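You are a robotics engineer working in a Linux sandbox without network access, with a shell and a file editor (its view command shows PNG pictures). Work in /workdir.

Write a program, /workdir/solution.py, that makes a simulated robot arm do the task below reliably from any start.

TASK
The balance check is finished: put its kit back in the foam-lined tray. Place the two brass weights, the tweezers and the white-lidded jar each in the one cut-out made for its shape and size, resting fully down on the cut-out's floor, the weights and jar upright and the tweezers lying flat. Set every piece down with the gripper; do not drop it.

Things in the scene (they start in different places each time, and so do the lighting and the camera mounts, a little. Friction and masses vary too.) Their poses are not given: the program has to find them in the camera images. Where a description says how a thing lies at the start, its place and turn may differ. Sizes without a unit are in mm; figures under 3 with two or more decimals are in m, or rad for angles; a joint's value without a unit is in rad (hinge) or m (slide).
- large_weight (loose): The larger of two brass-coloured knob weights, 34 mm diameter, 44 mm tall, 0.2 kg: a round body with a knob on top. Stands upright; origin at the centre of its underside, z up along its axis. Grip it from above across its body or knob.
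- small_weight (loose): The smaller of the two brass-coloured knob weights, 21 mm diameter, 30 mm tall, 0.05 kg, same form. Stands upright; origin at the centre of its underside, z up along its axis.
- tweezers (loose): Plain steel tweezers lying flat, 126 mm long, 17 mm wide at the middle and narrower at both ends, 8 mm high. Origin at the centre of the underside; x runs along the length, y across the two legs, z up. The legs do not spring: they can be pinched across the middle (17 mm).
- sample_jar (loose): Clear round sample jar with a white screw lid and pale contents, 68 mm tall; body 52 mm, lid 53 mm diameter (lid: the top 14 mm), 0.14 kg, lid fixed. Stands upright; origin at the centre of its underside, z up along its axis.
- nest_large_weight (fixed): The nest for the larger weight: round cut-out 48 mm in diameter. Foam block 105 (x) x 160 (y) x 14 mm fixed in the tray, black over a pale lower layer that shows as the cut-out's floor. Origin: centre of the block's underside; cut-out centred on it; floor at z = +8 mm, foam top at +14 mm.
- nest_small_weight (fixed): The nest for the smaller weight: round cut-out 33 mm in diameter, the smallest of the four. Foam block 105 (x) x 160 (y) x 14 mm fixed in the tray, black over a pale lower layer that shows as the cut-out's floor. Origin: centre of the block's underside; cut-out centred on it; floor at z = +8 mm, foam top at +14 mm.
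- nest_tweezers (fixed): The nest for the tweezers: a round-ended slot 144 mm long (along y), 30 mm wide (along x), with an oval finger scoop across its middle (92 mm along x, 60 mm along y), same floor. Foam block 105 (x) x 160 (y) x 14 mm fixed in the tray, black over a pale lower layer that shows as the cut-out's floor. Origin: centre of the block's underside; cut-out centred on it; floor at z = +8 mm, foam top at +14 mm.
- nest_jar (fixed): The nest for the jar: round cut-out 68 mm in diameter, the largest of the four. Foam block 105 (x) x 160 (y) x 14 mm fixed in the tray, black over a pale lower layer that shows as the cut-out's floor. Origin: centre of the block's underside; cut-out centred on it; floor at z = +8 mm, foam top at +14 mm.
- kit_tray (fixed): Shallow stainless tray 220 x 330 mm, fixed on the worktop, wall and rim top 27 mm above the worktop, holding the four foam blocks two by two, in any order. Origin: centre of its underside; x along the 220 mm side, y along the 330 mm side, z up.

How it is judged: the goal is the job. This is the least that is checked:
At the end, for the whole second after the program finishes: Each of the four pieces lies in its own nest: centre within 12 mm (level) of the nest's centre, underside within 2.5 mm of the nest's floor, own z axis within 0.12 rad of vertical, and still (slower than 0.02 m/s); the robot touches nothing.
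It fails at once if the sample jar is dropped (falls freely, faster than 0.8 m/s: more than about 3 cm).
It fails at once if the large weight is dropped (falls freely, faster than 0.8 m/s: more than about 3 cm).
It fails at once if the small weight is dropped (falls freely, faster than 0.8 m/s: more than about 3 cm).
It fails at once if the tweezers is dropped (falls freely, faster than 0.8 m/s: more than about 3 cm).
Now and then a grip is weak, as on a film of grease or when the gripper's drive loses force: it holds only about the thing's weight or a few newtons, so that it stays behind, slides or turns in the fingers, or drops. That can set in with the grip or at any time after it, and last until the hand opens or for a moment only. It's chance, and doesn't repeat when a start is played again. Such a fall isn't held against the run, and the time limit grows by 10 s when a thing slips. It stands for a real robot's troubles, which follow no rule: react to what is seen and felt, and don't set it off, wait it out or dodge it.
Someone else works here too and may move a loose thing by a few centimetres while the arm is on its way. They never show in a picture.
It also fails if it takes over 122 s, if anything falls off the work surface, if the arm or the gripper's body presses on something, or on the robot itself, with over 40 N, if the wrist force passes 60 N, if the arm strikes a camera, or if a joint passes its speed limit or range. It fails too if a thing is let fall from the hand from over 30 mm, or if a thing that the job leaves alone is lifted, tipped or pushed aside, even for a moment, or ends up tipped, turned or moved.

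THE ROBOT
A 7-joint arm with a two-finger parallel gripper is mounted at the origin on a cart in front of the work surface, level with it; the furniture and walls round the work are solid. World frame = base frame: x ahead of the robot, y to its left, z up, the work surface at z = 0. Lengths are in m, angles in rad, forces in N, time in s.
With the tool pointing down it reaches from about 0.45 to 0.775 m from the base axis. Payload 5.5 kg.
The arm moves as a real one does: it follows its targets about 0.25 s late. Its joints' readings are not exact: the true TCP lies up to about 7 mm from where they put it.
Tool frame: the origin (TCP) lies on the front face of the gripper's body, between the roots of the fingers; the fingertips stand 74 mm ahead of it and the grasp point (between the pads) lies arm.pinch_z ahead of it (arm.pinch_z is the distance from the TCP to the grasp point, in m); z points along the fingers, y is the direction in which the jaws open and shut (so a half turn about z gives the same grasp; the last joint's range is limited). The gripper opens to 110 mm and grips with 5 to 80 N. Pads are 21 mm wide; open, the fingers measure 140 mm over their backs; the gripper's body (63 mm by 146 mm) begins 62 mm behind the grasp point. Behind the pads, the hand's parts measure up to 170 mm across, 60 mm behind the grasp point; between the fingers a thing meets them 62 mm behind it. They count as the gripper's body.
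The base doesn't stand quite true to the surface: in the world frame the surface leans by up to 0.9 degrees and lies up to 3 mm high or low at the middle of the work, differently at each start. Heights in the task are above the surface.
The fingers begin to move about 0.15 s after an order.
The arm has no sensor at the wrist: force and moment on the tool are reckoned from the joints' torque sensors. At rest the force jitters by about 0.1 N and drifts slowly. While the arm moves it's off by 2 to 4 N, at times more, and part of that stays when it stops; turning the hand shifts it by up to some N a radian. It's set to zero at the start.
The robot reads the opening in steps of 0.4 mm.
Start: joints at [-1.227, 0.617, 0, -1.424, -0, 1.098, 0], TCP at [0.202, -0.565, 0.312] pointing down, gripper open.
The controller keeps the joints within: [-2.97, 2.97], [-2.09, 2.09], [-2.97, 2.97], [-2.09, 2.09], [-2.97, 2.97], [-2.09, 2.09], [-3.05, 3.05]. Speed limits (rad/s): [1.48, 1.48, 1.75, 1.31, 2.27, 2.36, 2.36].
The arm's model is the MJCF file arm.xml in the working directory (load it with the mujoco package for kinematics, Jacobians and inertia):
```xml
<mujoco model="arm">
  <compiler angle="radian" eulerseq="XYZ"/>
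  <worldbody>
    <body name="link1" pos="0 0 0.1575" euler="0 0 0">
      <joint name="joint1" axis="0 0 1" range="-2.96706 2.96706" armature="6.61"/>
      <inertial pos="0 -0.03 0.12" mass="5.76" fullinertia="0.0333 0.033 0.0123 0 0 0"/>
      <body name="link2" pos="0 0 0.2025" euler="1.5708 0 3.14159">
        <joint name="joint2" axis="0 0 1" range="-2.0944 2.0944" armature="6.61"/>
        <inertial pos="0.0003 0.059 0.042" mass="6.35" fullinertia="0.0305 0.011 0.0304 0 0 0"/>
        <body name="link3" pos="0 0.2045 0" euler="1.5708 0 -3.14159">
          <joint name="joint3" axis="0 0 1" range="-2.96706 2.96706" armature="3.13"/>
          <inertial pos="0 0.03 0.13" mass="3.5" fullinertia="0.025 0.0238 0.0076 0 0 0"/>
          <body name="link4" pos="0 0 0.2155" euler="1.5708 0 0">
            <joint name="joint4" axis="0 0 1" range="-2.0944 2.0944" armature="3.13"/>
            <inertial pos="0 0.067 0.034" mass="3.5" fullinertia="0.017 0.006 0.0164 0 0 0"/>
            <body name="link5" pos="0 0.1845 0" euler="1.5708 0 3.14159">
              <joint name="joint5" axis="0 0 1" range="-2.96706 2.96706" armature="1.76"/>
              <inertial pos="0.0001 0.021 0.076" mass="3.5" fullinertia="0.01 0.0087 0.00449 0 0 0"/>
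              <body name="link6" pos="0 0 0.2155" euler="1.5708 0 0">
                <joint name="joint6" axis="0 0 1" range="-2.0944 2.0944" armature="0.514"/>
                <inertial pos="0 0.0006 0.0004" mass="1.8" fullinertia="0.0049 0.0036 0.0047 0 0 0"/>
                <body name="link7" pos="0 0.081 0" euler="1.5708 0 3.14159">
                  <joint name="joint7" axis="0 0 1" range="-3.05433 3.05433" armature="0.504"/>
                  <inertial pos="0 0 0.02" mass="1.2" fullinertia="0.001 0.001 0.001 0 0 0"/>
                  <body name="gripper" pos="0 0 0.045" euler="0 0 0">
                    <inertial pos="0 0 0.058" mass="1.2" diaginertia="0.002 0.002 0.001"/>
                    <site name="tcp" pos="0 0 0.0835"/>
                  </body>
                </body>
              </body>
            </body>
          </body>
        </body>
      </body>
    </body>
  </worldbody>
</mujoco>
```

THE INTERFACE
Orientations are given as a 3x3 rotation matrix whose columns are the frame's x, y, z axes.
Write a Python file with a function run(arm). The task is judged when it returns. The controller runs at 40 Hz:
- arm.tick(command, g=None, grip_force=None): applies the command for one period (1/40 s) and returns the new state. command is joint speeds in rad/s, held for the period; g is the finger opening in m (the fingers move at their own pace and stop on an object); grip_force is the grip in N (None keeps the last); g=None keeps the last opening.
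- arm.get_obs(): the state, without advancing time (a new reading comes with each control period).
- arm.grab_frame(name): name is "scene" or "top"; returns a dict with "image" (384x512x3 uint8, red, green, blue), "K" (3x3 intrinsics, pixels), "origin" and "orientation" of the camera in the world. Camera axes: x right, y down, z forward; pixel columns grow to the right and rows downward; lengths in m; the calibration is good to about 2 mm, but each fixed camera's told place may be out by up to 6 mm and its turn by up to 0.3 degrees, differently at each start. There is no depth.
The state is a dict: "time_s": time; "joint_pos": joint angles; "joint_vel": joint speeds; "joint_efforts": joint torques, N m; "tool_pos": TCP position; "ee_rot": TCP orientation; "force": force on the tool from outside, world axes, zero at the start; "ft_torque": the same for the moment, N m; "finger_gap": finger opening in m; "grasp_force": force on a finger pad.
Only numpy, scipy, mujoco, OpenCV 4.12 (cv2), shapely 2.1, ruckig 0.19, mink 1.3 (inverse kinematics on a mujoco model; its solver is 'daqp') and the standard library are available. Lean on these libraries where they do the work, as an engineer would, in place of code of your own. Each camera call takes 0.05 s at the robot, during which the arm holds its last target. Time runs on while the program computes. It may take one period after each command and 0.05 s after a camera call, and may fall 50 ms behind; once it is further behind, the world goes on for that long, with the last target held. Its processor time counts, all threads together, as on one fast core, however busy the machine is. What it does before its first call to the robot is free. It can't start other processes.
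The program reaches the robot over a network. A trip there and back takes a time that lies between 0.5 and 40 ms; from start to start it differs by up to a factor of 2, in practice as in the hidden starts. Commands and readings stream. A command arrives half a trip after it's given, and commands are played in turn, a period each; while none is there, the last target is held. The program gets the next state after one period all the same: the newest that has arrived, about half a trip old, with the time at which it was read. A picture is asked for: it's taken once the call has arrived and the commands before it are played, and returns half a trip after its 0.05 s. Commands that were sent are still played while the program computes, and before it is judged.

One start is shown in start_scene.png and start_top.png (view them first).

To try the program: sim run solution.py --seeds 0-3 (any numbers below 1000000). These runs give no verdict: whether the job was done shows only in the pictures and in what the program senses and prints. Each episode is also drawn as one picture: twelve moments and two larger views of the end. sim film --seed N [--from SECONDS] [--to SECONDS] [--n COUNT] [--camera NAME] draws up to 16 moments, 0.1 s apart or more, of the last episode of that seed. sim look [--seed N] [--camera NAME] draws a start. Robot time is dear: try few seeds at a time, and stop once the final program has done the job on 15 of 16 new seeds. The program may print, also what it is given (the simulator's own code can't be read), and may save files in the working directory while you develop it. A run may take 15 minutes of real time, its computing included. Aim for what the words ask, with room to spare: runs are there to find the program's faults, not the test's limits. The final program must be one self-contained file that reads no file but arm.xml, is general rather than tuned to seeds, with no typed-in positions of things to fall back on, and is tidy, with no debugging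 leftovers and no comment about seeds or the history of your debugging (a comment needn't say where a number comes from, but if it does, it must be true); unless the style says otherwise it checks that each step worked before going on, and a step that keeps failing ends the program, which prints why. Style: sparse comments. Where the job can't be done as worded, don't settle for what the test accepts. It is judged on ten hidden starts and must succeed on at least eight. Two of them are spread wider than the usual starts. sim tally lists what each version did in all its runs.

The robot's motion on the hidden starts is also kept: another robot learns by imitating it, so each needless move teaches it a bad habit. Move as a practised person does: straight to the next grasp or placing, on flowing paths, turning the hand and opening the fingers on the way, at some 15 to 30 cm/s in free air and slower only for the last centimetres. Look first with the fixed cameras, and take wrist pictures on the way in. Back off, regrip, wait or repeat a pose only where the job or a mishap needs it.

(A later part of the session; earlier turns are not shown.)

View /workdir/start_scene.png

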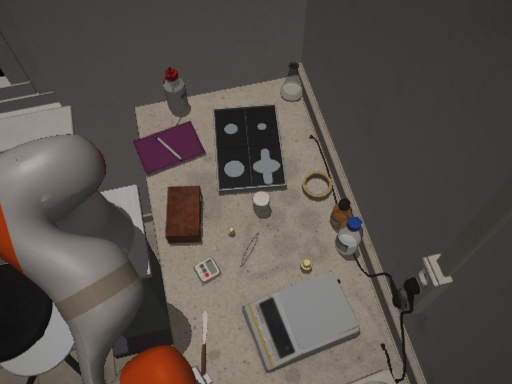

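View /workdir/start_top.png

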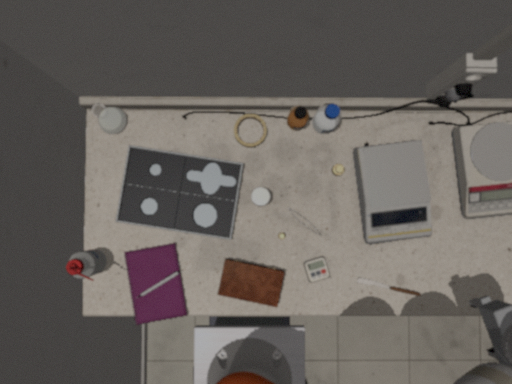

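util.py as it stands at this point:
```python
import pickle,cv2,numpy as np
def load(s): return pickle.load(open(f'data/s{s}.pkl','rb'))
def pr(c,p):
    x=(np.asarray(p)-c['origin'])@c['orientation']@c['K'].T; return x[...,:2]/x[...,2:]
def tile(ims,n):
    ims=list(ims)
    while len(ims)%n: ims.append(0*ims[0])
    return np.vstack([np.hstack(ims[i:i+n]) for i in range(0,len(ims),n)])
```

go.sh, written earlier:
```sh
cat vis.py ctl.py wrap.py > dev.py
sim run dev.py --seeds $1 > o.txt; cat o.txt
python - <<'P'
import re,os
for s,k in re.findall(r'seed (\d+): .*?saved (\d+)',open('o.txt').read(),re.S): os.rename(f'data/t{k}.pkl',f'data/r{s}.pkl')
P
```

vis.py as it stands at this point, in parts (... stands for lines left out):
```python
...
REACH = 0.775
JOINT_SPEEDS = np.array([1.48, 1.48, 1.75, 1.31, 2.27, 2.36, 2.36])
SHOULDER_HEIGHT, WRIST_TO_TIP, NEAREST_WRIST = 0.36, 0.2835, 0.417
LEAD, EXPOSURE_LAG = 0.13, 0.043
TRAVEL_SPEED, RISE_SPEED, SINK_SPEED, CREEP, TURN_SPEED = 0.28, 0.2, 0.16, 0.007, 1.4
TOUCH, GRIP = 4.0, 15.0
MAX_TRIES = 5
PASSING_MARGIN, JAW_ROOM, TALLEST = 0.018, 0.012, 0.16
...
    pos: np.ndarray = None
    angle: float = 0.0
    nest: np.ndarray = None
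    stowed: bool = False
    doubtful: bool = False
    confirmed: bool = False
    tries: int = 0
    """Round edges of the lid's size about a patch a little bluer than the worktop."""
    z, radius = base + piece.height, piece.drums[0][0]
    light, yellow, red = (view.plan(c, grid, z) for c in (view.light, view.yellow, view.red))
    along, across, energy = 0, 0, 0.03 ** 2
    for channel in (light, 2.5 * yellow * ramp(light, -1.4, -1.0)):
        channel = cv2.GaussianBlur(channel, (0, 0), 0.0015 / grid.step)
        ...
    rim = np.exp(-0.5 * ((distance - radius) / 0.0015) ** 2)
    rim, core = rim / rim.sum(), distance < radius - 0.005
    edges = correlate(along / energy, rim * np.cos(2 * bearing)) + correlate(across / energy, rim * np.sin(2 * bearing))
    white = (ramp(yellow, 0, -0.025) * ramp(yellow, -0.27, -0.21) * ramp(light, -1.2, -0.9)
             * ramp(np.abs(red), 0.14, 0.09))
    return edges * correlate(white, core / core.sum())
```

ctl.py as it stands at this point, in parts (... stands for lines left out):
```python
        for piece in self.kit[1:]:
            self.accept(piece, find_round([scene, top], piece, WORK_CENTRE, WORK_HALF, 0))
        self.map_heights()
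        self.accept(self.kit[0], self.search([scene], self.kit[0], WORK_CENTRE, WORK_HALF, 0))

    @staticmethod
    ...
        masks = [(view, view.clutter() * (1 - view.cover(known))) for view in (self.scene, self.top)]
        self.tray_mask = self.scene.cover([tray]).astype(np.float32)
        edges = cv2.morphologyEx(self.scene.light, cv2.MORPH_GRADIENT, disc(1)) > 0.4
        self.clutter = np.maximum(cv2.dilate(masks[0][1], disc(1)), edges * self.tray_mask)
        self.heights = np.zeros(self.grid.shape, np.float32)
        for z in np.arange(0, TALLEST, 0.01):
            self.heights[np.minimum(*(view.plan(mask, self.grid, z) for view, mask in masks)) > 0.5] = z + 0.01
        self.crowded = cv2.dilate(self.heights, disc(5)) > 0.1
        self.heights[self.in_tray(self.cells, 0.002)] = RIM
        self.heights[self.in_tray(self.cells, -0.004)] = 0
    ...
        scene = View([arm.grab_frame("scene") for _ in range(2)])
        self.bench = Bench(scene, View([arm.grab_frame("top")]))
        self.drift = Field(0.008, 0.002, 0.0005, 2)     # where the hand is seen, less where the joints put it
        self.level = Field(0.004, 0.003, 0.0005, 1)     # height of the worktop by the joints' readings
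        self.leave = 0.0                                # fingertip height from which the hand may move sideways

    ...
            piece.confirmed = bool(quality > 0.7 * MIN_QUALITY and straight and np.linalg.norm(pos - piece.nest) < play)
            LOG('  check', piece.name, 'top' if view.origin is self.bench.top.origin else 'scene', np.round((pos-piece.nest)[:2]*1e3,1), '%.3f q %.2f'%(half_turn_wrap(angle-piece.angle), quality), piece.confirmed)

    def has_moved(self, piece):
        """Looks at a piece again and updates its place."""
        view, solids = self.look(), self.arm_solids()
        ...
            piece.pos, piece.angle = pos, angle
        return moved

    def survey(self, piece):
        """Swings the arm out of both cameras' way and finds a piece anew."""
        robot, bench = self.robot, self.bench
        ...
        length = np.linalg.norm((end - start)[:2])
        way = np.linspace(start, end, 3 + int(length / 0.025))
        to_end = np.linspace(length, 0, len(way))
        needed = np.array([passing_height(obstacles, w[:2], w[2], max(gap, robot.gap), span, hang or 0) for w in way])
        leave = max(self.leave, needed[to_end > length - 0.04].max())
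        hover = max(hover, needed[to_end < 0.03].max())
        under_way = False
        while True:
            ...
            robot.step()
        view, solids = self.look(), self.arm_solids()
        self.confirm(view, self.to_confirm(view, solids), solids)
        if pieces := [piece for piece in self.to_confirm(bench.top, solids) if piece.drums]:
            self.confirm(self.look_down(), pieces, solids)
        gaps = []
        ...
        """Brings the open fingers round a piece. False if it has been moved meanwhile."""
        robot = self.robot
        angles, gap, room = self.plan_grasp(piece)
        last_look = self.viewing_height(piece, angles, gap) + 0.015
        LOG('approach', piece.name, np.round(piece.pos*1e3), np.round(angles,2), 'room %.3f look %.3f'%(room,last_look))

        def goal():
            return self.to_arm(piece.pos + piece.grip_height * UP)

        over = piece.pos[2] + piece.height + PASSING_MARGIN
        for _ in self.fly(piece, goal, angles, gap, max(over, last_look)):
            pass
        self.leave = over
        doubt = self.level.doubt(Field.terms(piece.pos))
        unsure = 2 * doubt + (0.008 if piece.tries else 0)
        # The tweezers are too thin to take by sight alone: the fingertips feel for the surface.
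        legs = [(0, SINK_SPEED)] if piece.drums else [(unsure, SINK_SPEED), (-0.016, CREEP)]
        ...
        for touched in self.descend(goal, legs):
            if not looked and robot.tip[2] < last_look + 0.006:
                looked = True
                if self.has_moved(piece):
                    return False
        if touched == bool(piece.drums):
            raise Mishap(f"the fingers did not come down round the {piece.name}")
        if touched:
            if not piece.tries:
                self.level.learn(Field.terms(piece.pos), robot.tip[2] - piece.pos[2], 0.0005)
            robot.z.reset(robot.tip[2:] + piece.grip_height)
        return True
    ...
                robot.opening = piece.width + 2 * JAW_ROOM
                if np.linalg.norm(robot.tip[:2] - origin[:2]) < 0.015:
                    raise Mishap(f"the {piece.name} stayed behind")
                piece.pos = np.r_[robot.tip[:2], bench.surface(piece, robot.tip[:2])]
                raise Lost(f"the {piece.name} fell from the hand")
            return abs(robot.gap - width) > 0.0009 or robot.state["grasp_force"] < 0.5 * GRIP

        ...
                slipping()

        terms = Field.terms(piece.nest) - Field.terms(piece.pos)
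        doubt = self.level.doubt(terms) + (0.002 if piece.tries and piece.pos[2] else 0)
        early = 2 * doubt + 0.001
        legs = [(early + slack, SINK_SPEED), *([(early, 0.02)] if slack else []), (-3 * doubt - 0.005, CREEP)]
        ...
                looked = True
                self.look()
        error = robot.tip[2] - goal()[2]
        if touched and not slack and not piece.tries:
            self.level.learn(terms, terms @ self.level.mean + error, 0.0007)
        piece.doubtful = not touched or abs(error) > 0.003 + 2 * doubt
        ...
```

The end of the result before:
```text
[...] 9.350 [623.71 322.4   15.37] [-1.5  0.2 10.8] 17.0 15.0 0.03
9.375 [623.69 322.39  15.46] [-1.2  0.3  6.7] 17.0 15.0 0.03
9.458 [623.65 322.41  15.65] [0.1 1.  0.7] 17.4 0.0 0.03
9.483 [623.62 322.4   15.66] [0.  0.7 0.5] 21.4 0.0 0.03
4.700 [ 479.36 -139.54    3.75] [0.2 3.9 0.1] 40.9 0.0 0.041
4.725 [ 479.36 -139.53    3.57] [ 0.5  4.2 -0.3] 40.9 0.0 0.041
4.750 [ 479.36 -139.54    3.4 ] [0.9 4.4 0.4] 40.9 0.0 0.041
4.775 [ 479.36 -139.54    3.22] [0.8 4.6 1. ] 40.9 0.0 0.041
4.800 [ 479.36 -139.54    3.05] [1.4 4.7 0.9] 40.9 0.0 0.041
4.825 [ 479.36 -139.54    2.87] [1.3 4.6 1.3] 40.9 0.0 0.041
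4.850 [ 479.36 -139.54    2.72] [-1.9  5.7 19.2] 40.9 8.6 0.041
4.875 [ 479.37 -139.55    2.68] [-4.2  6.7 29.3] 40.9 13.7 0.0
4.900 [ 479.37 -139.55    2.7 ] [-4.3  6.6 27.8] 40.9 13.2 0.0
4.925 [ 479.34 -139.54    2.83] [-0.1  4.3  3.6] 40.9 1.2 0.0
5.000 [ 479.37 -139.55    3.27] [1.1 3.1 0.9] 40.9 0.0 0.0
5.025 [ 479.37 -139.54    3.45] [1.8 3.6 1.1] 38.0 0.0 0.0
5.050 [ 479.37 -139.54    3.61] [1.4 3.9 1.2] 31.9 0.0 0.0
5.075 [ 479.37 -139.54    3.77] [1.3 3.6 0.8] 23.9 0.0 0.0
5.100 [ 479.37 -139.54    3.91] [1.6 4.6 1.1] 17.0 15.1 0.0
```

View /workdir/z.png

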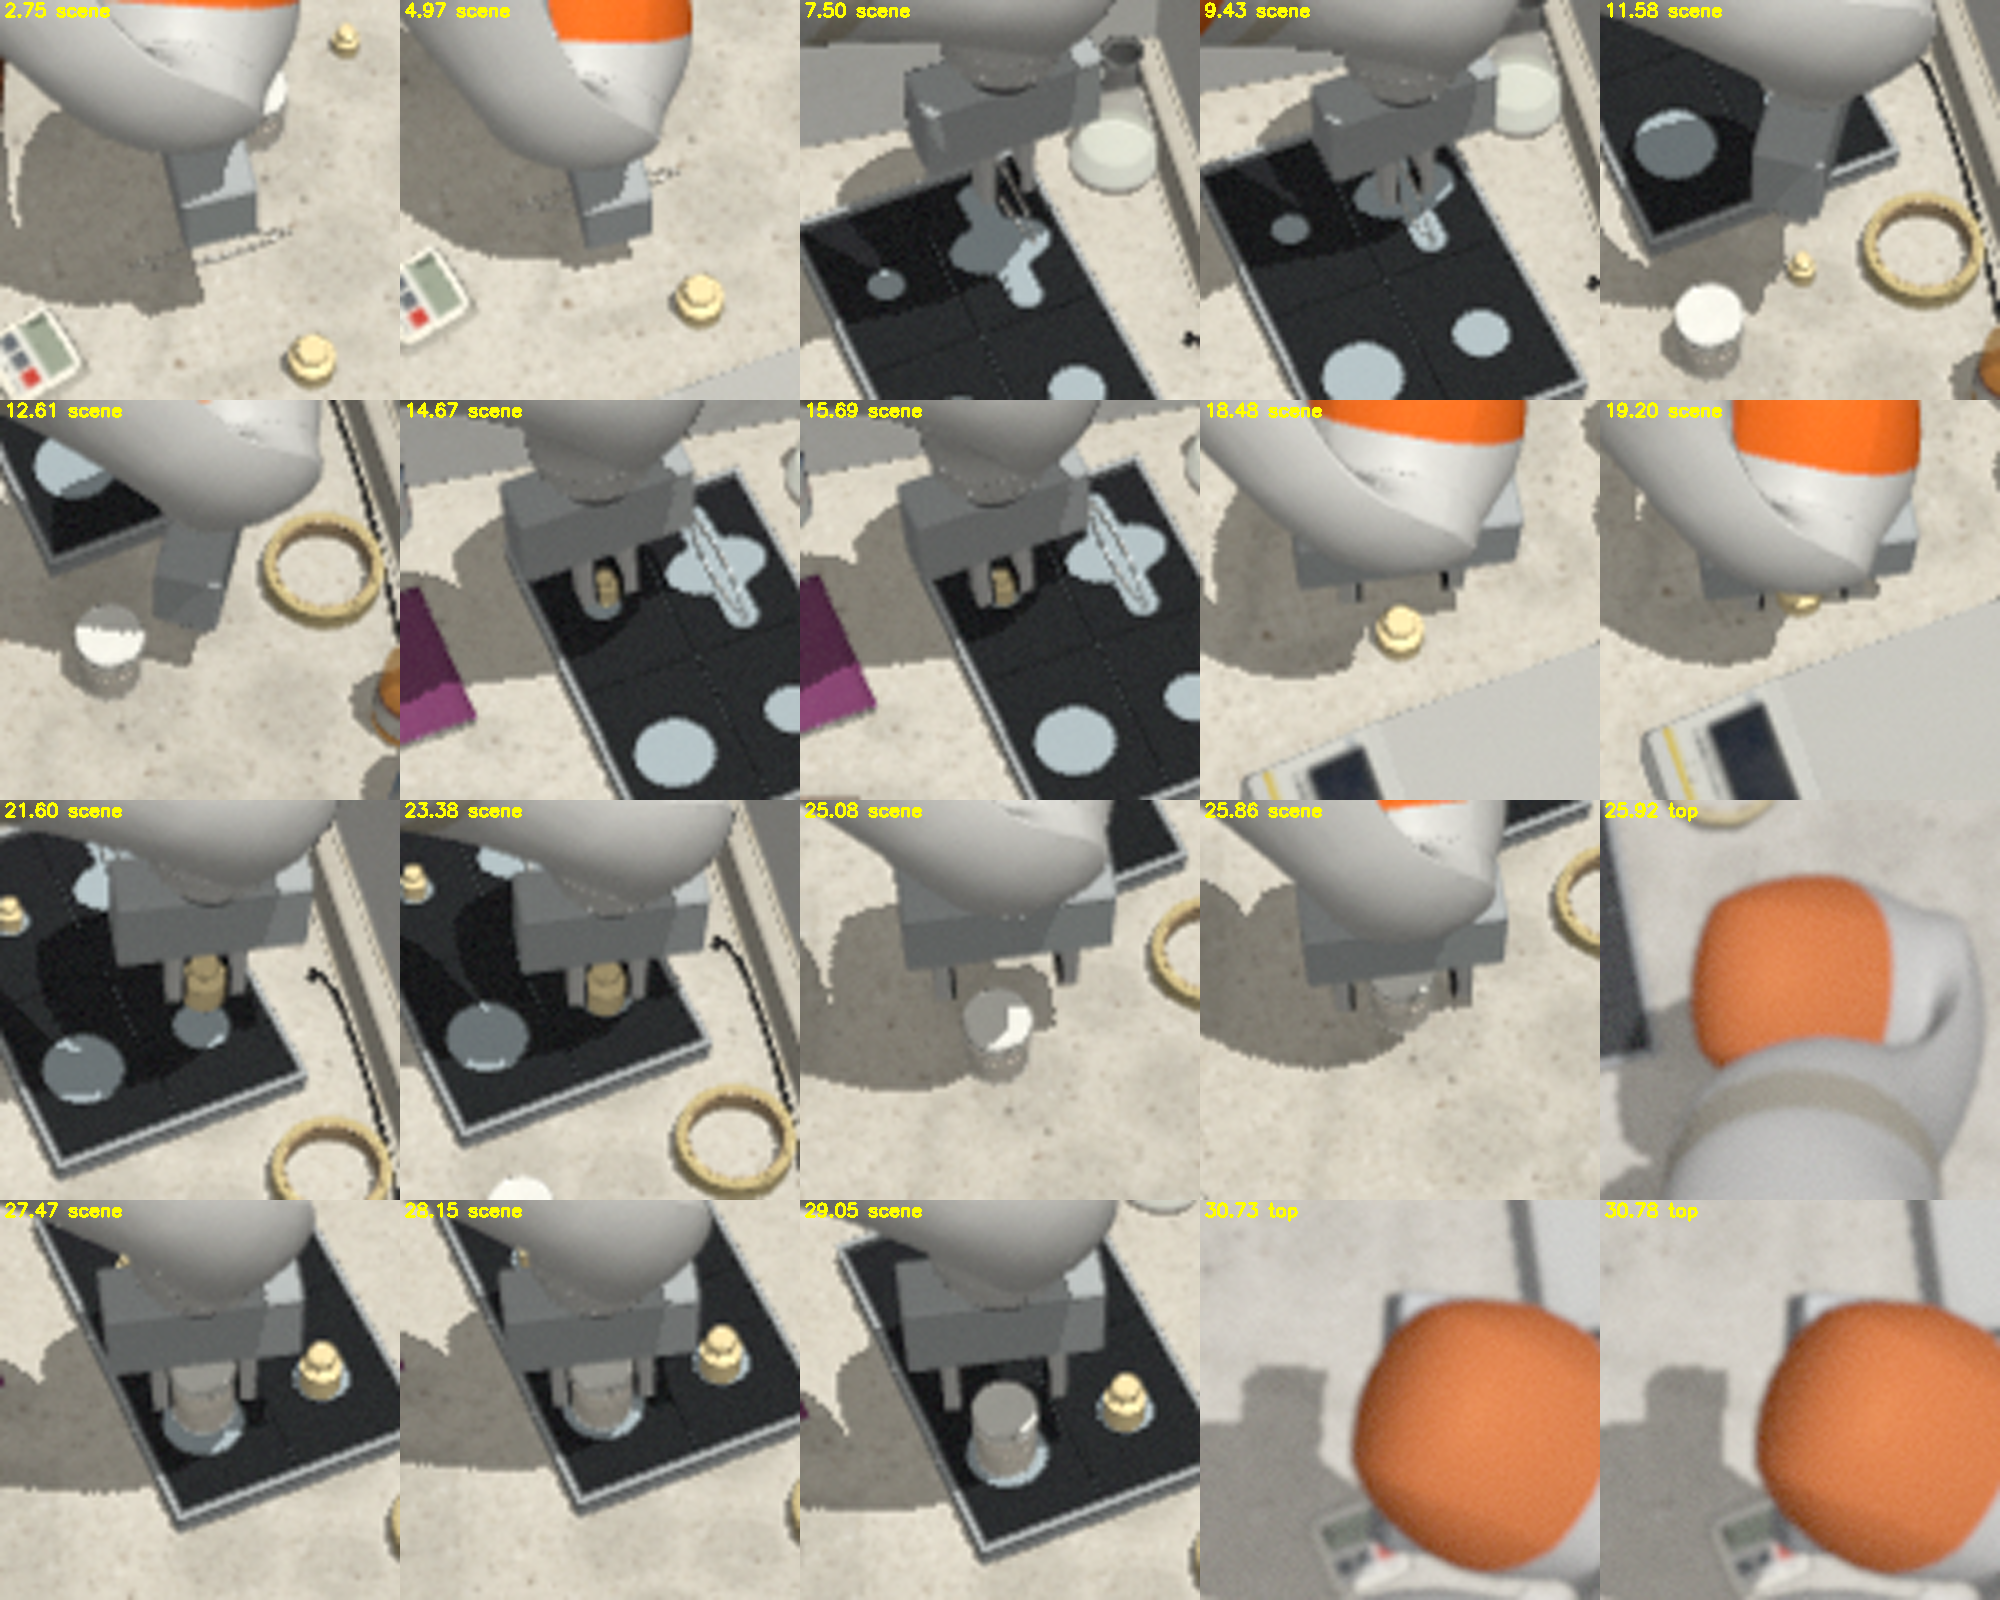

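```bash
cd /workdir; python - <<'E'
s=open('vis.py').read()
a=s.index("    along, across, energy = 0"); b=s.index("    white = (ramp")
s=s[:a]+'''    offsets = Grid((0, 0), radius + 0.016, grid.step).points()
    lid_side = view.slide(np.r_[grid.centre, base + piece.drums[0][1]], z)[:2] - grid.centre
    edges = 0
    # Brightness outlines the lid's top, hue its top and side together.
    for channel, sweep in ((light, 0 * lid_side), (2.5 * yellow * ramp(light, -1.4, -1.0), lid_side)):
        gx, gy = np.gradient(cv2.GaussianBlur(channel, (0, 0), 0.0015 / grid.step), grid.step / 0.003)
        energy = gx * gx + gy * gy + 0.025 ** 2
        radial = offsets - np.clip(offsets @ sweep / (sweep @ sweep + 1e-12), 0, 1)[..., None] * sweep
        rim = np.exp(-0.5 * ((np.linalg.norm(radial, axis=2) - radius) / 0.0015) ** 2)
        rim = rim / rim.sum() * np.exp(2j * np.arctan2(radial[..., 1], radial[..., 0]))
        edges += 0.65 * (correlate((gx * gx - gy * gy) / energy, rim.real) + correlate(2 * gx * gy / energy, rim.imag))
    core = np.linalg.norm(offsets, axis=2) < radius - 0.005
'''+s[b:]
s=s.replace("0.13, 0.043","0.13, 0.048").replace("TOUCH, GRIP = 4.0","TOUCH, GRIP = 4.5").replace("0.16, 0.007,","0.16, 0.008,")
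open('vis.py','w').write(s)
s=open('ctl.py').read()
s=s.replace("""            self.heights[np.minimum(*(view.plan(mask, self.grid, z) for view, mask in masks)) > 0.5] = z + 0.01
""","""            filled = np.minimum(*(view.plan(mask, self.grid, z) for view, mask in masks)) > 0.5
            self.heights[filled & (self.heights > z - 0.055)] = z + 0.01
""")
s=s.replace("self.accept(self.kit[0], self.search([scene], self.kit[0], WORK_CENTRE, WORK_HALF, 0))","""self.accept(self.kit[0], find_tweezers(scene, WORK_CENTRE, WORK_HALF, 0, self.clutter, self.tray_mask,
                                               lambda xy: self.has_room(xy) & ~self.in_tray(xy, 0.01)))""")
s=s.replace("edges * self.tray_mask)","edges * cv2.dilate(self.tray_mask, disc(3)))")
a=s.index("    def has_moved"); b=s.index("    def survey")
s=s[:a]+'''    def has_moved(self, view, piece, solids):
        """Looks for a loose piece near its last place and updates that. None if it is not seen."""
        pos, angle, quality = self.bench.relocate([view], piece, piece.pos, 0.07, solids)
        moved = np.linalg.norm(pos - piece.pos) > 0.006 or abs(half_turn_wrap(angle - piece.angle)) > 0.1
        LOG('  relook', piece.name, np.round((pos-piece.pos)*1e3,1), '%.3f q %.2f'%(angle-piece.angle, quality), 'tipz %.3f'%self.robot.tip[2])
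        if quality < MIN_QUALITY * (1 if moved else 0.4):
            return None
        if moved or (piece.drums and self.in_sight(view, piece, solids)):
            piece.pos, piece.angle = pos, angle
        return bool(moved)

    def loose_in_sight(self, view, solids):
        return [p for p in self.bench.kit if not p.stowed and self.in_sight(view, p, solids)]

    def way_changed(self, piece):
        """The last look before a grasp: whether the piece or a neighbour has been moved."""
        view, solids = self.look(), self.arm_solids()
        moved = self.has_moved(view, piece, solids)
        if moved is None and (piece.drums or piece.tries):
            self.robot.stop_sinking()
            raise Lost(f"lost sight of the {piece.name}")
        neighbours = [p for p in self.loose_in_sight(view, solids)
                      if p is not piece and p.drums and np.linalg.norm(p.pos - piece.pos) < 0.11]
        return any([moved, *(self.has_moved(view, p, solids) for p in neighbours)])

'''+s[b:]
s=s.replace("""                if self.has_moved(piece):
                    return False""","""                if self.way_changed(piece):
                    robot.stop_sinking()
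                    return False""")
s=s.replace("""        last_look = self.viewing_height(piece, angles, gap) + 0.015
""","""        level = self.level.at(piece.pos)[0]
        over = level + piece.pos[2] + piece.height + PASSING_MARGIN
        last_look = max(level + self.viewing_height(piece, angles, gap) + 0.015, over + 0.022)
""")
s=s.replace("""        over = piece.pos[2] + piece.height + PASSING_MARGIN
        for _ in self.fly(piece, goal, angles, gap, max(over, last_look)):""","""        for _ in self.fly(piece, goal, angles, gap, last_look):""")
s=s.replace("for w in way])\n","for w in way])\n        needed += self.level.at(end)[0]\n")
s=s.replace("""        if pieces := [piece for""","""        if opening:
            for piece in self.loose_in_sight(view, solids):
                if np.linalg.norm(piece.pos - robot.tip) > 0.1:
                    self.has_moved(view, piece, solids)
        elif pieces := [piece for""")
s=s.replace("unsure = 2 * doubt + (0.008 if piece.tries else 0)","unsure = 2 * doubt + (0.008 if piece.fallen else 0)")
s=s.replace("            if not piece.tries:\n                self.level","            if not piece.fallen:\n                self.level")
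s=s.replace("(0.002 if piece.tries and piece.pos[2] else 0)","(0.002 if piece.pos[2] else 0)").replace("not slack and not piece.tries:","not slack and not piece.pos[2]:")
s=s.replace("""                piece.pos = np.r_[robot.tip[:2], bench.surface(piece, robot.tip[:2])]
""","""                piece.pos, piece.fallen = np.r_[robot.tip[:2], bench.surface(piece, robot.tip[:2])], True
""")
s=s.replace("Field(0.004, 0.003,","Field(0.0045, 0.0033,")
open('ctl.py','w').write(s)
s=open('vis.py').read().replace("    stowed: bool = False\n","    fallen: bool = False\n    stowed: bool = False\n");open('vis.py','w').write(s)
E
cat > t6.py <<'E'
from util import *
exec(open('vis.py').read()+open('ctl.py').read())
for s in range(14):
    f=load(s); b=Bench(View(f['scene'][:2]),View(f['top'][:1])); p=b.kit[3]
    r=find_round([b.scene],p,p.pos,.02,0); t=find_round([b.top],p,p.pos,.02,0)
    g=Grid(WORK_CENTRE,WORK_HALF+.03,.003); m=jar_score(b.scene,p,g,0); m[np.linalg.norm(g.points()-p.pos[:2],axis=2)<.03]=0
    print(s,np.round(p.pos*1e3),'%.2f %.2f'%(r[2],t[2]),np.round((t[0]-p.pos)*1e3,1),'next %.2f'%m.max(),np.round(b.kit[0].pos*1e3))
for s,t in((0,21.15),(1,25.08)):
    log,fr=pickle.load(open(f'data/r{s}.pkl','rb')); b=Bench(View([fr[0][2],fr[1][2]]),View([fr[2][2]])); p=b.kit[3]
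    f=[x for x in fr if abs(x[3]['time_s']-t)<.02][0]; r=find_round([View([f[2]],b.scene)],p,p.pos,.05,0); print((r[0]-p.pos)*1e3,r[2])
E
python t6.py; bash go.sh 2-5
```

```text
0 [ 440. -111.    0.] 1.01 0.91 [0.5 3.7 0. ] next 0.50 [541. -61.   0.]
1 [534. -43.   0.] 1.03 1.01 [0.4 0.4 0. ] next 0.50 [ 477. -139.    0.]
2 [531. -65.   0.] 0.99 0.91 [-0.5  1.8  0. ] next 0.53 [555.   3.   0.]
3 [531.  15.   0.] 0.96 1.00 [0.5 0.6 0. ] next 0.50 [ 582. -192.    0.]
4 [ 535. -178.    0.] 0.87 0.76 [-3.   1.6  0. ] next 0.61 [551. -84.   0.]
5 [ 537. -181.    0.] 0.85 0.82 [-2.5  4.5  0. ] next 0.67 [472. -94.   0.]
6 [532.  24.   0.] 0.74 0.54 [-0.5  1.6  0. ] next 0.49 [614. -82.   0.]
7 [ 463. -176.    0.] 0.93 0.81 [1.8 3.4 0. ] next 0.49 [ 361. -221.    0.]
8 [ 597. -162.    0.] 0.92 0.92 [-1.1 -2.8  0. ] next 0.64 [ 527. -154.    0.]
9 [518.  11.   0.] 0.90 0.89 [-1.5  1.6  0. ] next 0.50 [ 458. -120.    0.]
10 [569.   0.   0.] 0.99 1.00 [1.1 2.9 0. ] next 0.49 [ 438. -249.    0.]
11 [ 623. -173.    0.] 1.04 0.92 [-0.8 -1.3  0. ] next 0.51 [511. -46.   0.]
12 [511. -91.   0.] 0.95 0.80 [-1.1 -1.1  0. ] next 0.51 [448.  27.   0.]
13 [ 424. -109.    0.] 0.98 0.96 [-0.3  0.6  0. ] next 0.49 [ 582. -213.    0.]
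[-0.18941288 -0.37134567  0.        ] 0.8150521516799927
[ 0.16205182 -0.61832874  0.        ] 1.011113166809082
seed 2: ran (33.34 s, 0.53 s of it while the program computed)
  peaks (forces smoothed over 0.04 s; joint_speed as a share of its limit): {'wrist_N': 16.3, 'joint_speed': 0.77}; upsets: ['sample_jar was moved 19 mm at 2.6 s']
  printed:
    0.00 approach tweezers [555.   3.   0.] [1.51 0.   0.  ] room 0.008 look 0.078
    3.37   hand [554.  -2. 155.] d [-5.7  6.5] v 0.16
    3.37   relook tweezers [-0.3 -0.3  0. ] -0.009 q 0.49 tipz 0.074
    3.37   relook jar [ 16.7 -10.    0. ] 0.000 q 0.89 tipz 0.074
    3.37 approach tweezers [555.   3.   0.] [1.51 0.   0.  ] room 0.017 look 0.078
    3.81   hand [556.   2. 152.] d [-5.8  6.2] v 0.07
    3.81   relook tweezers [-0.2  0.1  0. ] 0.005 q 0.66 tipz 0.083
    3.81   relook jar [0.  0.3 0. ] 0.000 q 0.89 tipz 0.083
    5.86   touch push 8.8 dz 0.5 v 0.008 tipz 2.5
    5.98   hand [561.  -4.  77.] d [-6.6  6.1] v 0.00
    6.16   grip gap 17.0 f 15.0
    6.16 stow held [-0.3  1.2  2. ] aside 0.3 yaw 2.98 room 0.017
    7.97   hand [477. 165. 154.] d [-3.7  5.6] v 0.13
    8.99   touch push 10.8 dz 1.7 v 0.008 tipz 15.6
    9.12   hand [475. 166.  90.] d [-4.3  5.9] v 0.00
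    9.12   relook small weight [-0.1  0.1 -0. ] 0.000 q 0.78 tipz 0.016
    9.12   relook large weight [-0.1 -0.4  0. ] 0.000 q 0.75 tipz 0.016
    9.12   relook jar [-0.6 -0.5  0. ] 0.000 q 1.03 tipz 0.016
    9.24 approach small weight [666. -90.  -0.] [3.89 0.   0.  ] room 0.011 look 0.122
    11.32   hand [673. -97. 199.] d [-4.2  7. ] v 0.16
    11.32   relook small weight [0.  0.1 0. ] 0.000 q 0.79 tipz 0.118
    12.25   hand [672. -97.  87.] d [-5.1  7.1] v 0.00
    12.43   grip gap 19.9 f 15.0
    12.43 stow held [ 0.8  0.4 10. ] aside 0.2 yaw 3.11 room 0.021
    14.83   hand [608. 301. 137.] d [-3.3  5.8] v 0.14
    15.98   touch push 8.7 dz 2.6 v 0.008 tipz 26.7
    16.11   hand [605. 309. 101.] d [-4.8  5.1] v 0.00
    16.11   check tweezers scene [-0.7 -1.2] -0.002 q 0.50 True
    16.11   relook large weight [0.  0.1 0. ] 0.000 q 0.76 tipz 0.027
    16.11   relook jar [0.7 0.3 0. ] 0.000 q 1.00 tipz 0.027
    16.23 approach large weight [ 507. -136.    0.] [3.11 0.   0.  ] room 0.027 look 0.086
    18.58   hand [ 516. -134.  165.] d [-6.   7.8] v 0.14
    18.58   relook large weight [ 0. -0.  0.] 0.000 q 0.77 tipz 0.087
    19.32   hand [ 513. -144.   88.] d [-6.2  7.6] v 0.00
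    19.32   check small weight scene [-0.   1.4] -1.406 q 0.77 True
    19.49   grip gap 32.9 f 15.0
    19.49 stow held [-0.2  0.3 11. ] aside -0.3 yaw 3.11 room 0.015
    21.52   hand [579. 139. 140.] d [-5.5  5.7] v 0.15
    22.62   touch push 6.9 dz 3.6 v 0.008 tipz 27.5
    22.75   hand [580. 149. 102.] d [-5.5  5.6] v 0.00
    22.75   relook jar [-0.7 -0.3  0. ] 0.000 q 0.94 tipz 0.028
    22.88 approach jar [547. -75.   0.] [3.11 0.   0.  ] room 0.054 look 0.110
    24.43   hand [555. -70. 189.] d [-5.   7.8] v 0.11
    24.43   relook jar [0.8 0.1 0. ] 0.000 q 0.99 tipz 0.113
    25.23   hand [553. -83. 105.] d [-6.2  7.1] v 0.00
    25.28   check large weight top [-0.7  0.4] -1.406 q 0.73 True
    25.41   grip gap 51.0 f 16.3
    25.41 stow held [-0.1  0.  28. ] aside -0.0 yaw 3.11 room 0.046
    27.61   hand [503. 317. 160.] d [-3.8  7.1] v 0.15
    28.73   touch push 6.2 dz 3.0 v 0.008 tipz 45.5
    28.87   hand [501. 327. 120.] d [-3.6  7.1] v 0.00
    29.77   hand [501. 327. 184.] d [-4.4  6. ] v 0.00
    29.77   check jar scene [-2.4  1.6] -1.406 q 0.96 True
    All four pieces are in their cut-outs.
    29.77 DONE
    TOP small weight [-1.1  0.3] 0.50
    TOP large weight [-0.7  0. ] 0.74
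    TOP jar [-2.8  3.5] 0.92
    saved 3552198
seed 3: ran (35.73 s, 0.44 s of it while the program computed)
  peaks (forces smoothed over 0.04 s; joint_speed as a share of its limit): {'wrist_N': 14.38, 'joint_speed': 0.58}; upsets: ['sample_jar was moved 25 mm at 2.5 s']
  printed:
    0.00 approach tweezers [ 582. -192.    0.] [0.47 0.   0.  ] room 0.047 look 0.138
    2.84   hand [ 577. -198.  215.] d [-1.2 -2.6] v 0.16
    2.84   relook tweezers [ 1.8 -3.1  0. ] 0.012 q 0.16 tipz 0.134
    5.22   touch push 6.9 dz -0.6 v 0.008 tipz 1.4
    5.35   hand [ 583. -189.   76.] d [-1.3 -2.9] v 0.00
    5.53   grip gap 17.0 f 15.0
    5.53 stow held [0.  0.1 2. ] aside 0.1 yaw 0.03 room 0.024
    8.03   hand [498. 319. 129.] d [-1.7 -7.7] v 0.15
    9.53   touch push 8.5 dz 2.0 v 0.008 tipz 14.2
    9.65   hand [496. 332.  88.] d [-1.6 -8.1] v 0.00
    9.65   relook small weight [ 0.1 -0.1 -0. ] 0.000 q 0.82 tipz 0.014
    9.65   relook large weight [-0.   0.1  0. ] 0.000 q 0.83 tipz 0.014
    9.65   relook jar [-13.   21.7   0. ] 0.000 q 0.80 tipz 0.014
    9.78 approach small weight [ 455. -223.   -0.] [0.03 0.   0.  ] room 0.043 look 0.071
    12.48   hand [ 458. -213.  148.] d [-3.7  0.1] v 0.16
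    12.48   relook small weight [-0.2 -0.7  0. ] 0.000 q 0.83 tipz 0.067
    13.08   hand [ 457. -222.   86.] d [-3.9 -1.9] v 0.00
    13.08   check tweezers scene [-1.  -1.6] 0.037 q 0.59 True
    13.26   grip gap 19.5 f 15.0
    13.26 stow held [-1.4  0.2 10. ] aside 0.2 yaw 0.03 room 0.022
    15.98   hand [600. 329. 126.] d [-2.5 -7.4] v 0.09
    16.78   touch push 6.0 dz 6.1 v 0.008 tipz 28.2
    16.91   hand [602. 337. 102.] d [-2.8 -7.8] v 0.00
    16.91   relook large weight [ 0. -0.  0.] 0.000 q 0.83 tipz 0.028
    16.91   relook jar [ 0.1 -0.1  0. ] 0.000 q 0.79 tipz 0.028
    17.03 approach large weight [ 434. -156.    0.] [0.03 0.   0.  ] room 0.044 look 0.085
    19.57   hand [ 442. -143.  165.] d [-3.7 -2. ] v 0.13
    19.57   relook large weight [-0.2 -0.5  0. ] 0.000 q 0.82 tipz 0.087
    20.32   hand [ 437. -154.   88.] d [-4.  -2.4] v 0.00
    20.32   check small weight scene [-1.3  4.9] 1.538 q 0.77 True
    20.49   grip gap 32.9 f 15.0
    20.49 stow held [-0.4  0.1 11. ] aside 0.1 yaw 0.03 room 0.016
    22.37   hand [501. 159. 165.] d [-2.6 -5.9] v 0.16
    23.42   touch push 4.5 dz 3.8 v 0.008 tipz 26.5
    23.55   hand [502. 169. 101.] d [-2.4 -6.2] v 0.00
    23.55   relook jar [-0.5  0.1  0. ] 0.000 q 0.94 tipz 0.027
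    23.68 approach jar [518.  37.   0.] [0.03 0.   0.  ] room 0.033 look 0.110
    24.85   hand [519.  55. 189.] d [-2.5 -4.5] v 0.11
    24.85   relook jar [ 1.  -1.1  0. ] 0.000 q 0.69 tipz 0.112
    25.65   hand [521.  39. 105.] d [-3.9 -4.6] v 0.00
    25.82   grip gap 52.1 f 14.9
    25.82 stow held [-0.3  0.  28. ] aside 0.0 yaw 0.03 room 0.043
    26.00 SLIP gap 52.5 f 7.3 [-0. -0.  1.]
    26.4 s: the jar stayed behind
    26.40 approach jar [519.  36.   0.] [0.03 0.   0.  ] room 0.034 look 0.110
    27.01   hand [522.  39. 175.] d [-3.1 -4.6] v 0.03
    27.01   relook jar [-12.9   1.5   0. ] 0.000 q 0.65 tipz 0.104
    27.01 approach jar [506.  37.   0.] [0.03 0.   0.  ] room 0.032 look 0.110
    27.28   hand [519.  40. 184.] d [-3.2 -4.6] v 0.08
    27.28   relook jar [ 1.  -1.6  0. ] 0.000 q 0.61 tipz 0.112
    28.31   hand [510.  39. 105.] d [-2.9 -4.6] v 0.00
    28.48   grip gap 52.1 f 14.9
    28.48 stow held [ 0. -0. 28.] aside -0.0 yaw 0.03 room 0.043
    29.84   hand [604. 167. 171.] d [-3.5 -5.9] v 0.14
    31.42   touch push 8.8 dz -0.7 v 0.008 tipz 39.0
    31.54   hand [608. 174. 113.] d [-2.9 -6. ] v 0.00
    31.54   check large weight scene [-0.3  0.7] 1.538 q 0.85 True
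    32.47   hand [609. 174. 184.] d [-2.6 -6.1] v 0.00
    32.47   check jar scene [-1.6  3.1] 1.538 q 0.88 True
    All four pieces are in their cut-outs.
    32.47 DONE
    TOP small weight [-0.9  2.9] 0.70
    TOP large weight [-0.3 -0.2] 0.69
    TOP jar [-1.4  3.3] 1.00
    saved 3476196
seed 4: ran (34.73 s, 0.42 s of it while the program computed)
  peaks (forces smoothed over 0.04 s; joint_speed as a share of its limit): {'wrist_N': 23.94, 'joint_speed': 0.81}
  printed:
    0.00 approach tweezers [551. -84.   0.] [-1.02  0.    0.  ] room 0.037 look 0.138
    3.03   hand [546. -92. 217.] d [-9.9 -0.2] v 0.16
    3.03   relook tweezers [0.1 0.4 0. ] -0.017 q 0.30 tipz 0.136
    3.03   relook jar [ 0.1 -0.3  0. ] 0.000 q 0.92 tipz 0.136
    4.81   touch push 22.1 dz 3.5 v 0.008 tipz 5.5
    4.94   hand [561. -84.  80.] d [-10.5  -0.8] v 0.00
    5.12   grip gap 17.0 f 15.0
    5.12 stow held [-0.3  1.8  2.1] aside 0.7 yaw -0.17 room 0.023
    7.42   hand [603. 283. 133.] d [-9.5 -1.6] v 0.15
    8.79   touch push 6.8 dz 1.1 v 0.008 tipz 16.7
    8.92   hand [603. 293.  91.] d [-9.8 -1.9] v 0.00
    8.92   relook small weight [ 0.1 -0.  -0. ] 0.000 q 0.78 tipz 0.017
    8.92   relook large weight [ 0.  -0.1  0. ] 0.000 q 0.76 tipz 0.017
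    8.92   relook jar [-0.2  0.2  0. ] 0.000 q 0.85 tipz 0.017
    9.04 approach small weight [537.  14.  -0.] [-0.17  0.    0.  ] room 0.028 look 0.075
    10.75   hand [550.  23. 154.] d [-10.3  -0.4] v 0.13
    10.75   relook small weight [ 0.1 -0.   0. ] 0.000 q 0.79 tipz 0.076
    11.43   hand [546.  12.  90.] d [-10.7  -0.7] v 0.00
    11.60   grip gap 19.9 f 15.0
    11.60 stow held [-0.2  0.1 10. ] aside 0.0 yaw -0.17 room 0.021
    12.82   hand [575. 123. 138.] d [-10.1  -1.3] v 0.12
    13.80   touch push 10.1 dz 1.3 v 0.008 tipz 26.1
    13.93   hand [577. 132. 100.] d [-10.3  -1.8] v 0.00
    13.93   relook large weight [-0.   0.1  0. ] 0.000 q 0.76 tipz 0.026
    13.93   relook jar [0.  0.1 0. ] 0.000 q 0.86 tipz 0.026
    14.06 approach large weight [ 602. -251.    0.] [-0.17  0.    0.  ] room 0.019 look 0.090
    16.26   hand [ 612. -249.  169.] d [-9.6  0.2] v 0.16
    16.26   relook large weight [0.1 0.1 0. ] 0.000 q 0.82 tipz 0.089
    16.97   hand [ 612. -253.   92.] d [-10.3   0.3] v 0.00
    16.97   check tweezers scene [-1.2  0.5] -0.012 q 0.53 True
    17.02   check small weight top [-1.8 -2. ] -1.405 q 0.21 False
    17.14   grip gap 33.3 f 15.0
    17.14 stow held [ 0.1  0.3 11. ] aside 0.3 yaw -0.17 room 0.014
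    17.49 SLIP gap 31.9 f 14.9 [-0.  0. 16.]
    17.54   touch push 9.1 dz 24.4 v 0.160 tipz 41.0
    17.67   hand [ 612. -251.  127.] d [-10.1   0.2] v 0.05
    17.9 s: the large weight slid in the fingers
    17.89 approach large weight [ 602. -251.    0.] [-0.17  0.    0.  ] room 0.019 look 0.090
    18.43   hand [ 612. -253.  151.] d [-10.5  -0.4] v 0.10
    18.43   relook large weight [-1.3 -0.6  0. ] 0.000 q 0.83 tipz 0.084
    19.43   hand [ 610. -254.   92.] d [-10.5   0.3] v 0.00
    19.48   check small weight top [-1.8 -1.4] -1.405 q 0.21 False
    19.60   grip gap 32.9 f 15.0
    19.60 stow held [-0.  0. 11.] aside 0.0 yaw -0.17 room 0.014
    21.83   hand [476. 142. 130.] d [-8.7 -1.2] v 0.11
    23.16   touch push 5.3 dz 1.2 v 0.008 tipz 26.9
    23.28   hand [471. 151. 101.] d [-9.1 -1.5] v 0.00
    23.28   check small weight scene [-0.3  2.4] -1.405 q 0.78 True
    23.28   relook jar [0. 0. 0.] 0.000 q 0.85 tipz 0.027
    23.41 approach jar [ 535. -178.    0.] [-0.17  0.    0.  ] room 0.110 look 0.128
    25.36   hand [ 543. -166.  208.] d [-9.5  0.8] v 0.11
    25.36   relook jar [ 0.5 -0.3  0. ] 0.000 q 0.92 tipz 0.131
    26.27   hand [ 545. -180.  109.] d [-10.5   0.2] v 0.00
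    26.32   check large weight top [-1.5 -0.9] -1.405 q 0.34 True
    26.44   grip gap 51.4 f 15.0
    26.44 stow held [-0.1  0.  28. ] aside 0.0 yaw -0.17 room 0.046
    28.94   hand [499. 302. 158.] d [-8.6 -1.7] v 0.15
    30.14   touch push 12.3 dz 1.2 v 0.008 tipz 43.8
    30.27   hand [497. 311. 118.] d [-8.5 -2.1] v 0.00
    31.18   hand [497. 311. 183.] d [-8.6 -1.3] v 0.00
    31.18   check jar scene [ 0.2 -0.3] -1.405 q 1.05 True
    All four pieces are in their cut-outs.
    31.18 DONE
    TOP small weight [-0.7 -1.7] 0.21
    TOP large weight [-1.2 -1.3] 0.33
    TOP jar [-1.  -0.5] 0.96
    saved 3874468
seed 5: ran (33.13 s, 0.49 s of it while the program computed)
  peaks (forces smoothed over 0.04 s; joint_speed as a share of its limit): {'wrist_N': 23.22, 'joint_speed': 0.55}
  printed:
    0.00 approach tweezers [472. -94.   0.] [1.76 0.   0.  ] room 0.045 look 0.113
    2.87   hand [ 469. -102.  191.] d [-4.  -0.7] v 0.16
    2.87   relook tweezers [-0.8 -0.9  0. ] -0.033 q 0.44 tipz 0.110
    2.87   relook jar [-0.8  0.6  0. ] 0.000 q 0.92 tipz 0.110
    5.12   touch push 15.2 dz -1.5 v 0.008 tipz 0.5
    5.26   hand [476. -93.  75.] d [-4.4 -2.5] v 0.00
    5.43   grip gap 17.0 f 15.0
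    5.43 stow held [-0.6 -1.4  2. ] aside 0.8 yaw 3.06 room 0.024
    7.08   hand [582. 160. 137.] d [-3.3 -4.6] v 0.10
    7.88   touch push 6.2 dz 4.8 v 0.008 tipz 16.6
    8.01   hand [584. 169.  91.] d [-2.9 -4.9] v 0.00
    8.01   relook small weight [-0.1 -0.1 -0. ] 0.000 q 0.69 tipz 0.017
    8.01   relook large weight [0.1 0.4 0. ] 0.000 q 0.83 tipz 0.017
    8.01   relook jar [ 0.5 -0.6  0. ] 0.000 q 0.85 tipz 0.017
    8.13 approach small weight [ 633. -173.   -0.] [1.88 0.   0.  ] room 0.017 look 0.100
    10.07   hand [ 637. -163.  177.] d [-4.3 -1.6] v 0.16
    10.07   relook small weight [0.5 0.9 0. ] 0.000 q 0.79 tipz 0.095
    10.07   relook jar [0.6 0.5 0. ] 0.000 q 0.95 tipz 0.095
    10.84   hand [ 638. -170.   85.] d [-4.9 -2. ] v 0.00
    11.02   grip gap 19.5 f 15.0
    11.02 stow held [-0.4  0.1 10. ] aside 0.4 yaw 2.80 room 0.019
    13.39   hand [481. 169. 128.] d [-2.7 -4.5] v 0.09
    14.97   touch push 13.2 dz 1.0 v 0.008 tipz 24.8
    15.10   hand [475. 177.  99.] d [-3.1 -4.6] v 0.00
    15.10   check tweezers scene [-0.7  1.6] 0.020 q 0.56 True
    15.10   relook large weight [-0.1 -0.4  0. ] 0.000 q 0.80 tipz 0.025
    15.10   relook jar [-0.5 -0.7  0. ] 0.000 q 0.85 tipz 0.025
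    15.22 approach large weight [555.  29.   0.] [2.8 0.  0. ] room 0.036 look 0.087
    16.50   hand [553.  43. 166.] d [-3.1 -2.7] v 0.13
    16.50   relook large weight [0.4 0.7 0. ] 0.000 q 0.80 tipz 0.088
    17.25   hand [559.  32.  89.] d [-3.2 -3.2] v 0.00
    17.43   grip gap 32.6 f 15.0
    17.43 stow held [ 0.1  0.  11. ] aside -0.1 yaw 2.80 room 0.016
    19.33   hand [491. 330. 143.] d [-2.6 -5.1] v 0.15
    20.66   touch push 6.7 dz 1.8 v 0.008 tipz 29.1
    20.78   hand [488. 339. 103.] d [-2.9 -5.8] v 0.00
    20.78   check small weight scene [-0.7  0.8] -1.491 q 0.77 True
    20.78   relook jar [0.1 0.2 0. ] 0.000 q 0.85 tipz 0.029
    20.91 approach jar [ 537. -181.    0.] [2.8 0.  0. ] room 0.097 look 0.118
    23.46   hand [ 541. -165.  197.] d [-2.3 -1.6] v 0.11
    23.46   relook jar [-1.2  0.   0. ] 0.000 q 0.76 tipz 0.120
    24.34   hand [ 540. -179.  103.] d [-2.4 -2. ] v 0.00
    24.39   check large weight top [0.1 0.6] -1.491 q 0.33 True
    24.52   grip gap 50.3 f 15.0
    24.52 stow held [ 0.7 -0.1 28. ] aside -0.2 yaw 2.80 room 0.045
    27.07   hand [595. 320. 158.] d [-2.6 -4.8] v 0.12
    28.44   touch push 7.4 dz 1.3 v 0.008 tipz 46.1
    28.57   hand [595. 330. 120.] d [-2.7 -5.6] v 0.00
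    29.48   hand [595. 330. 184.] d [-2.6 -5.1] v 0.00
    29.48   check jar scene [-0.1  0.3] -1.491 q 1.03 True
    All four pieces are in their cut-outs.
    29.48 DONE
    TOP small weight [-0.9 -3.8] 0.11
    TOP large weight [-1.1  1.6] 0.32
    TOP jar [0.6 1.1] 0.80
    saved 3708551
seed 2 drawn, picture: /workdir/pics/film_26_2.png
seed 3 drawn, picture: /workdir/pics/film_26_3.png
seed 4 drawn, picture: /workdir/pics/film_26_4.png
seed 5 drawn, picture: /workdir/pics/film_26_5.png
4 run
```

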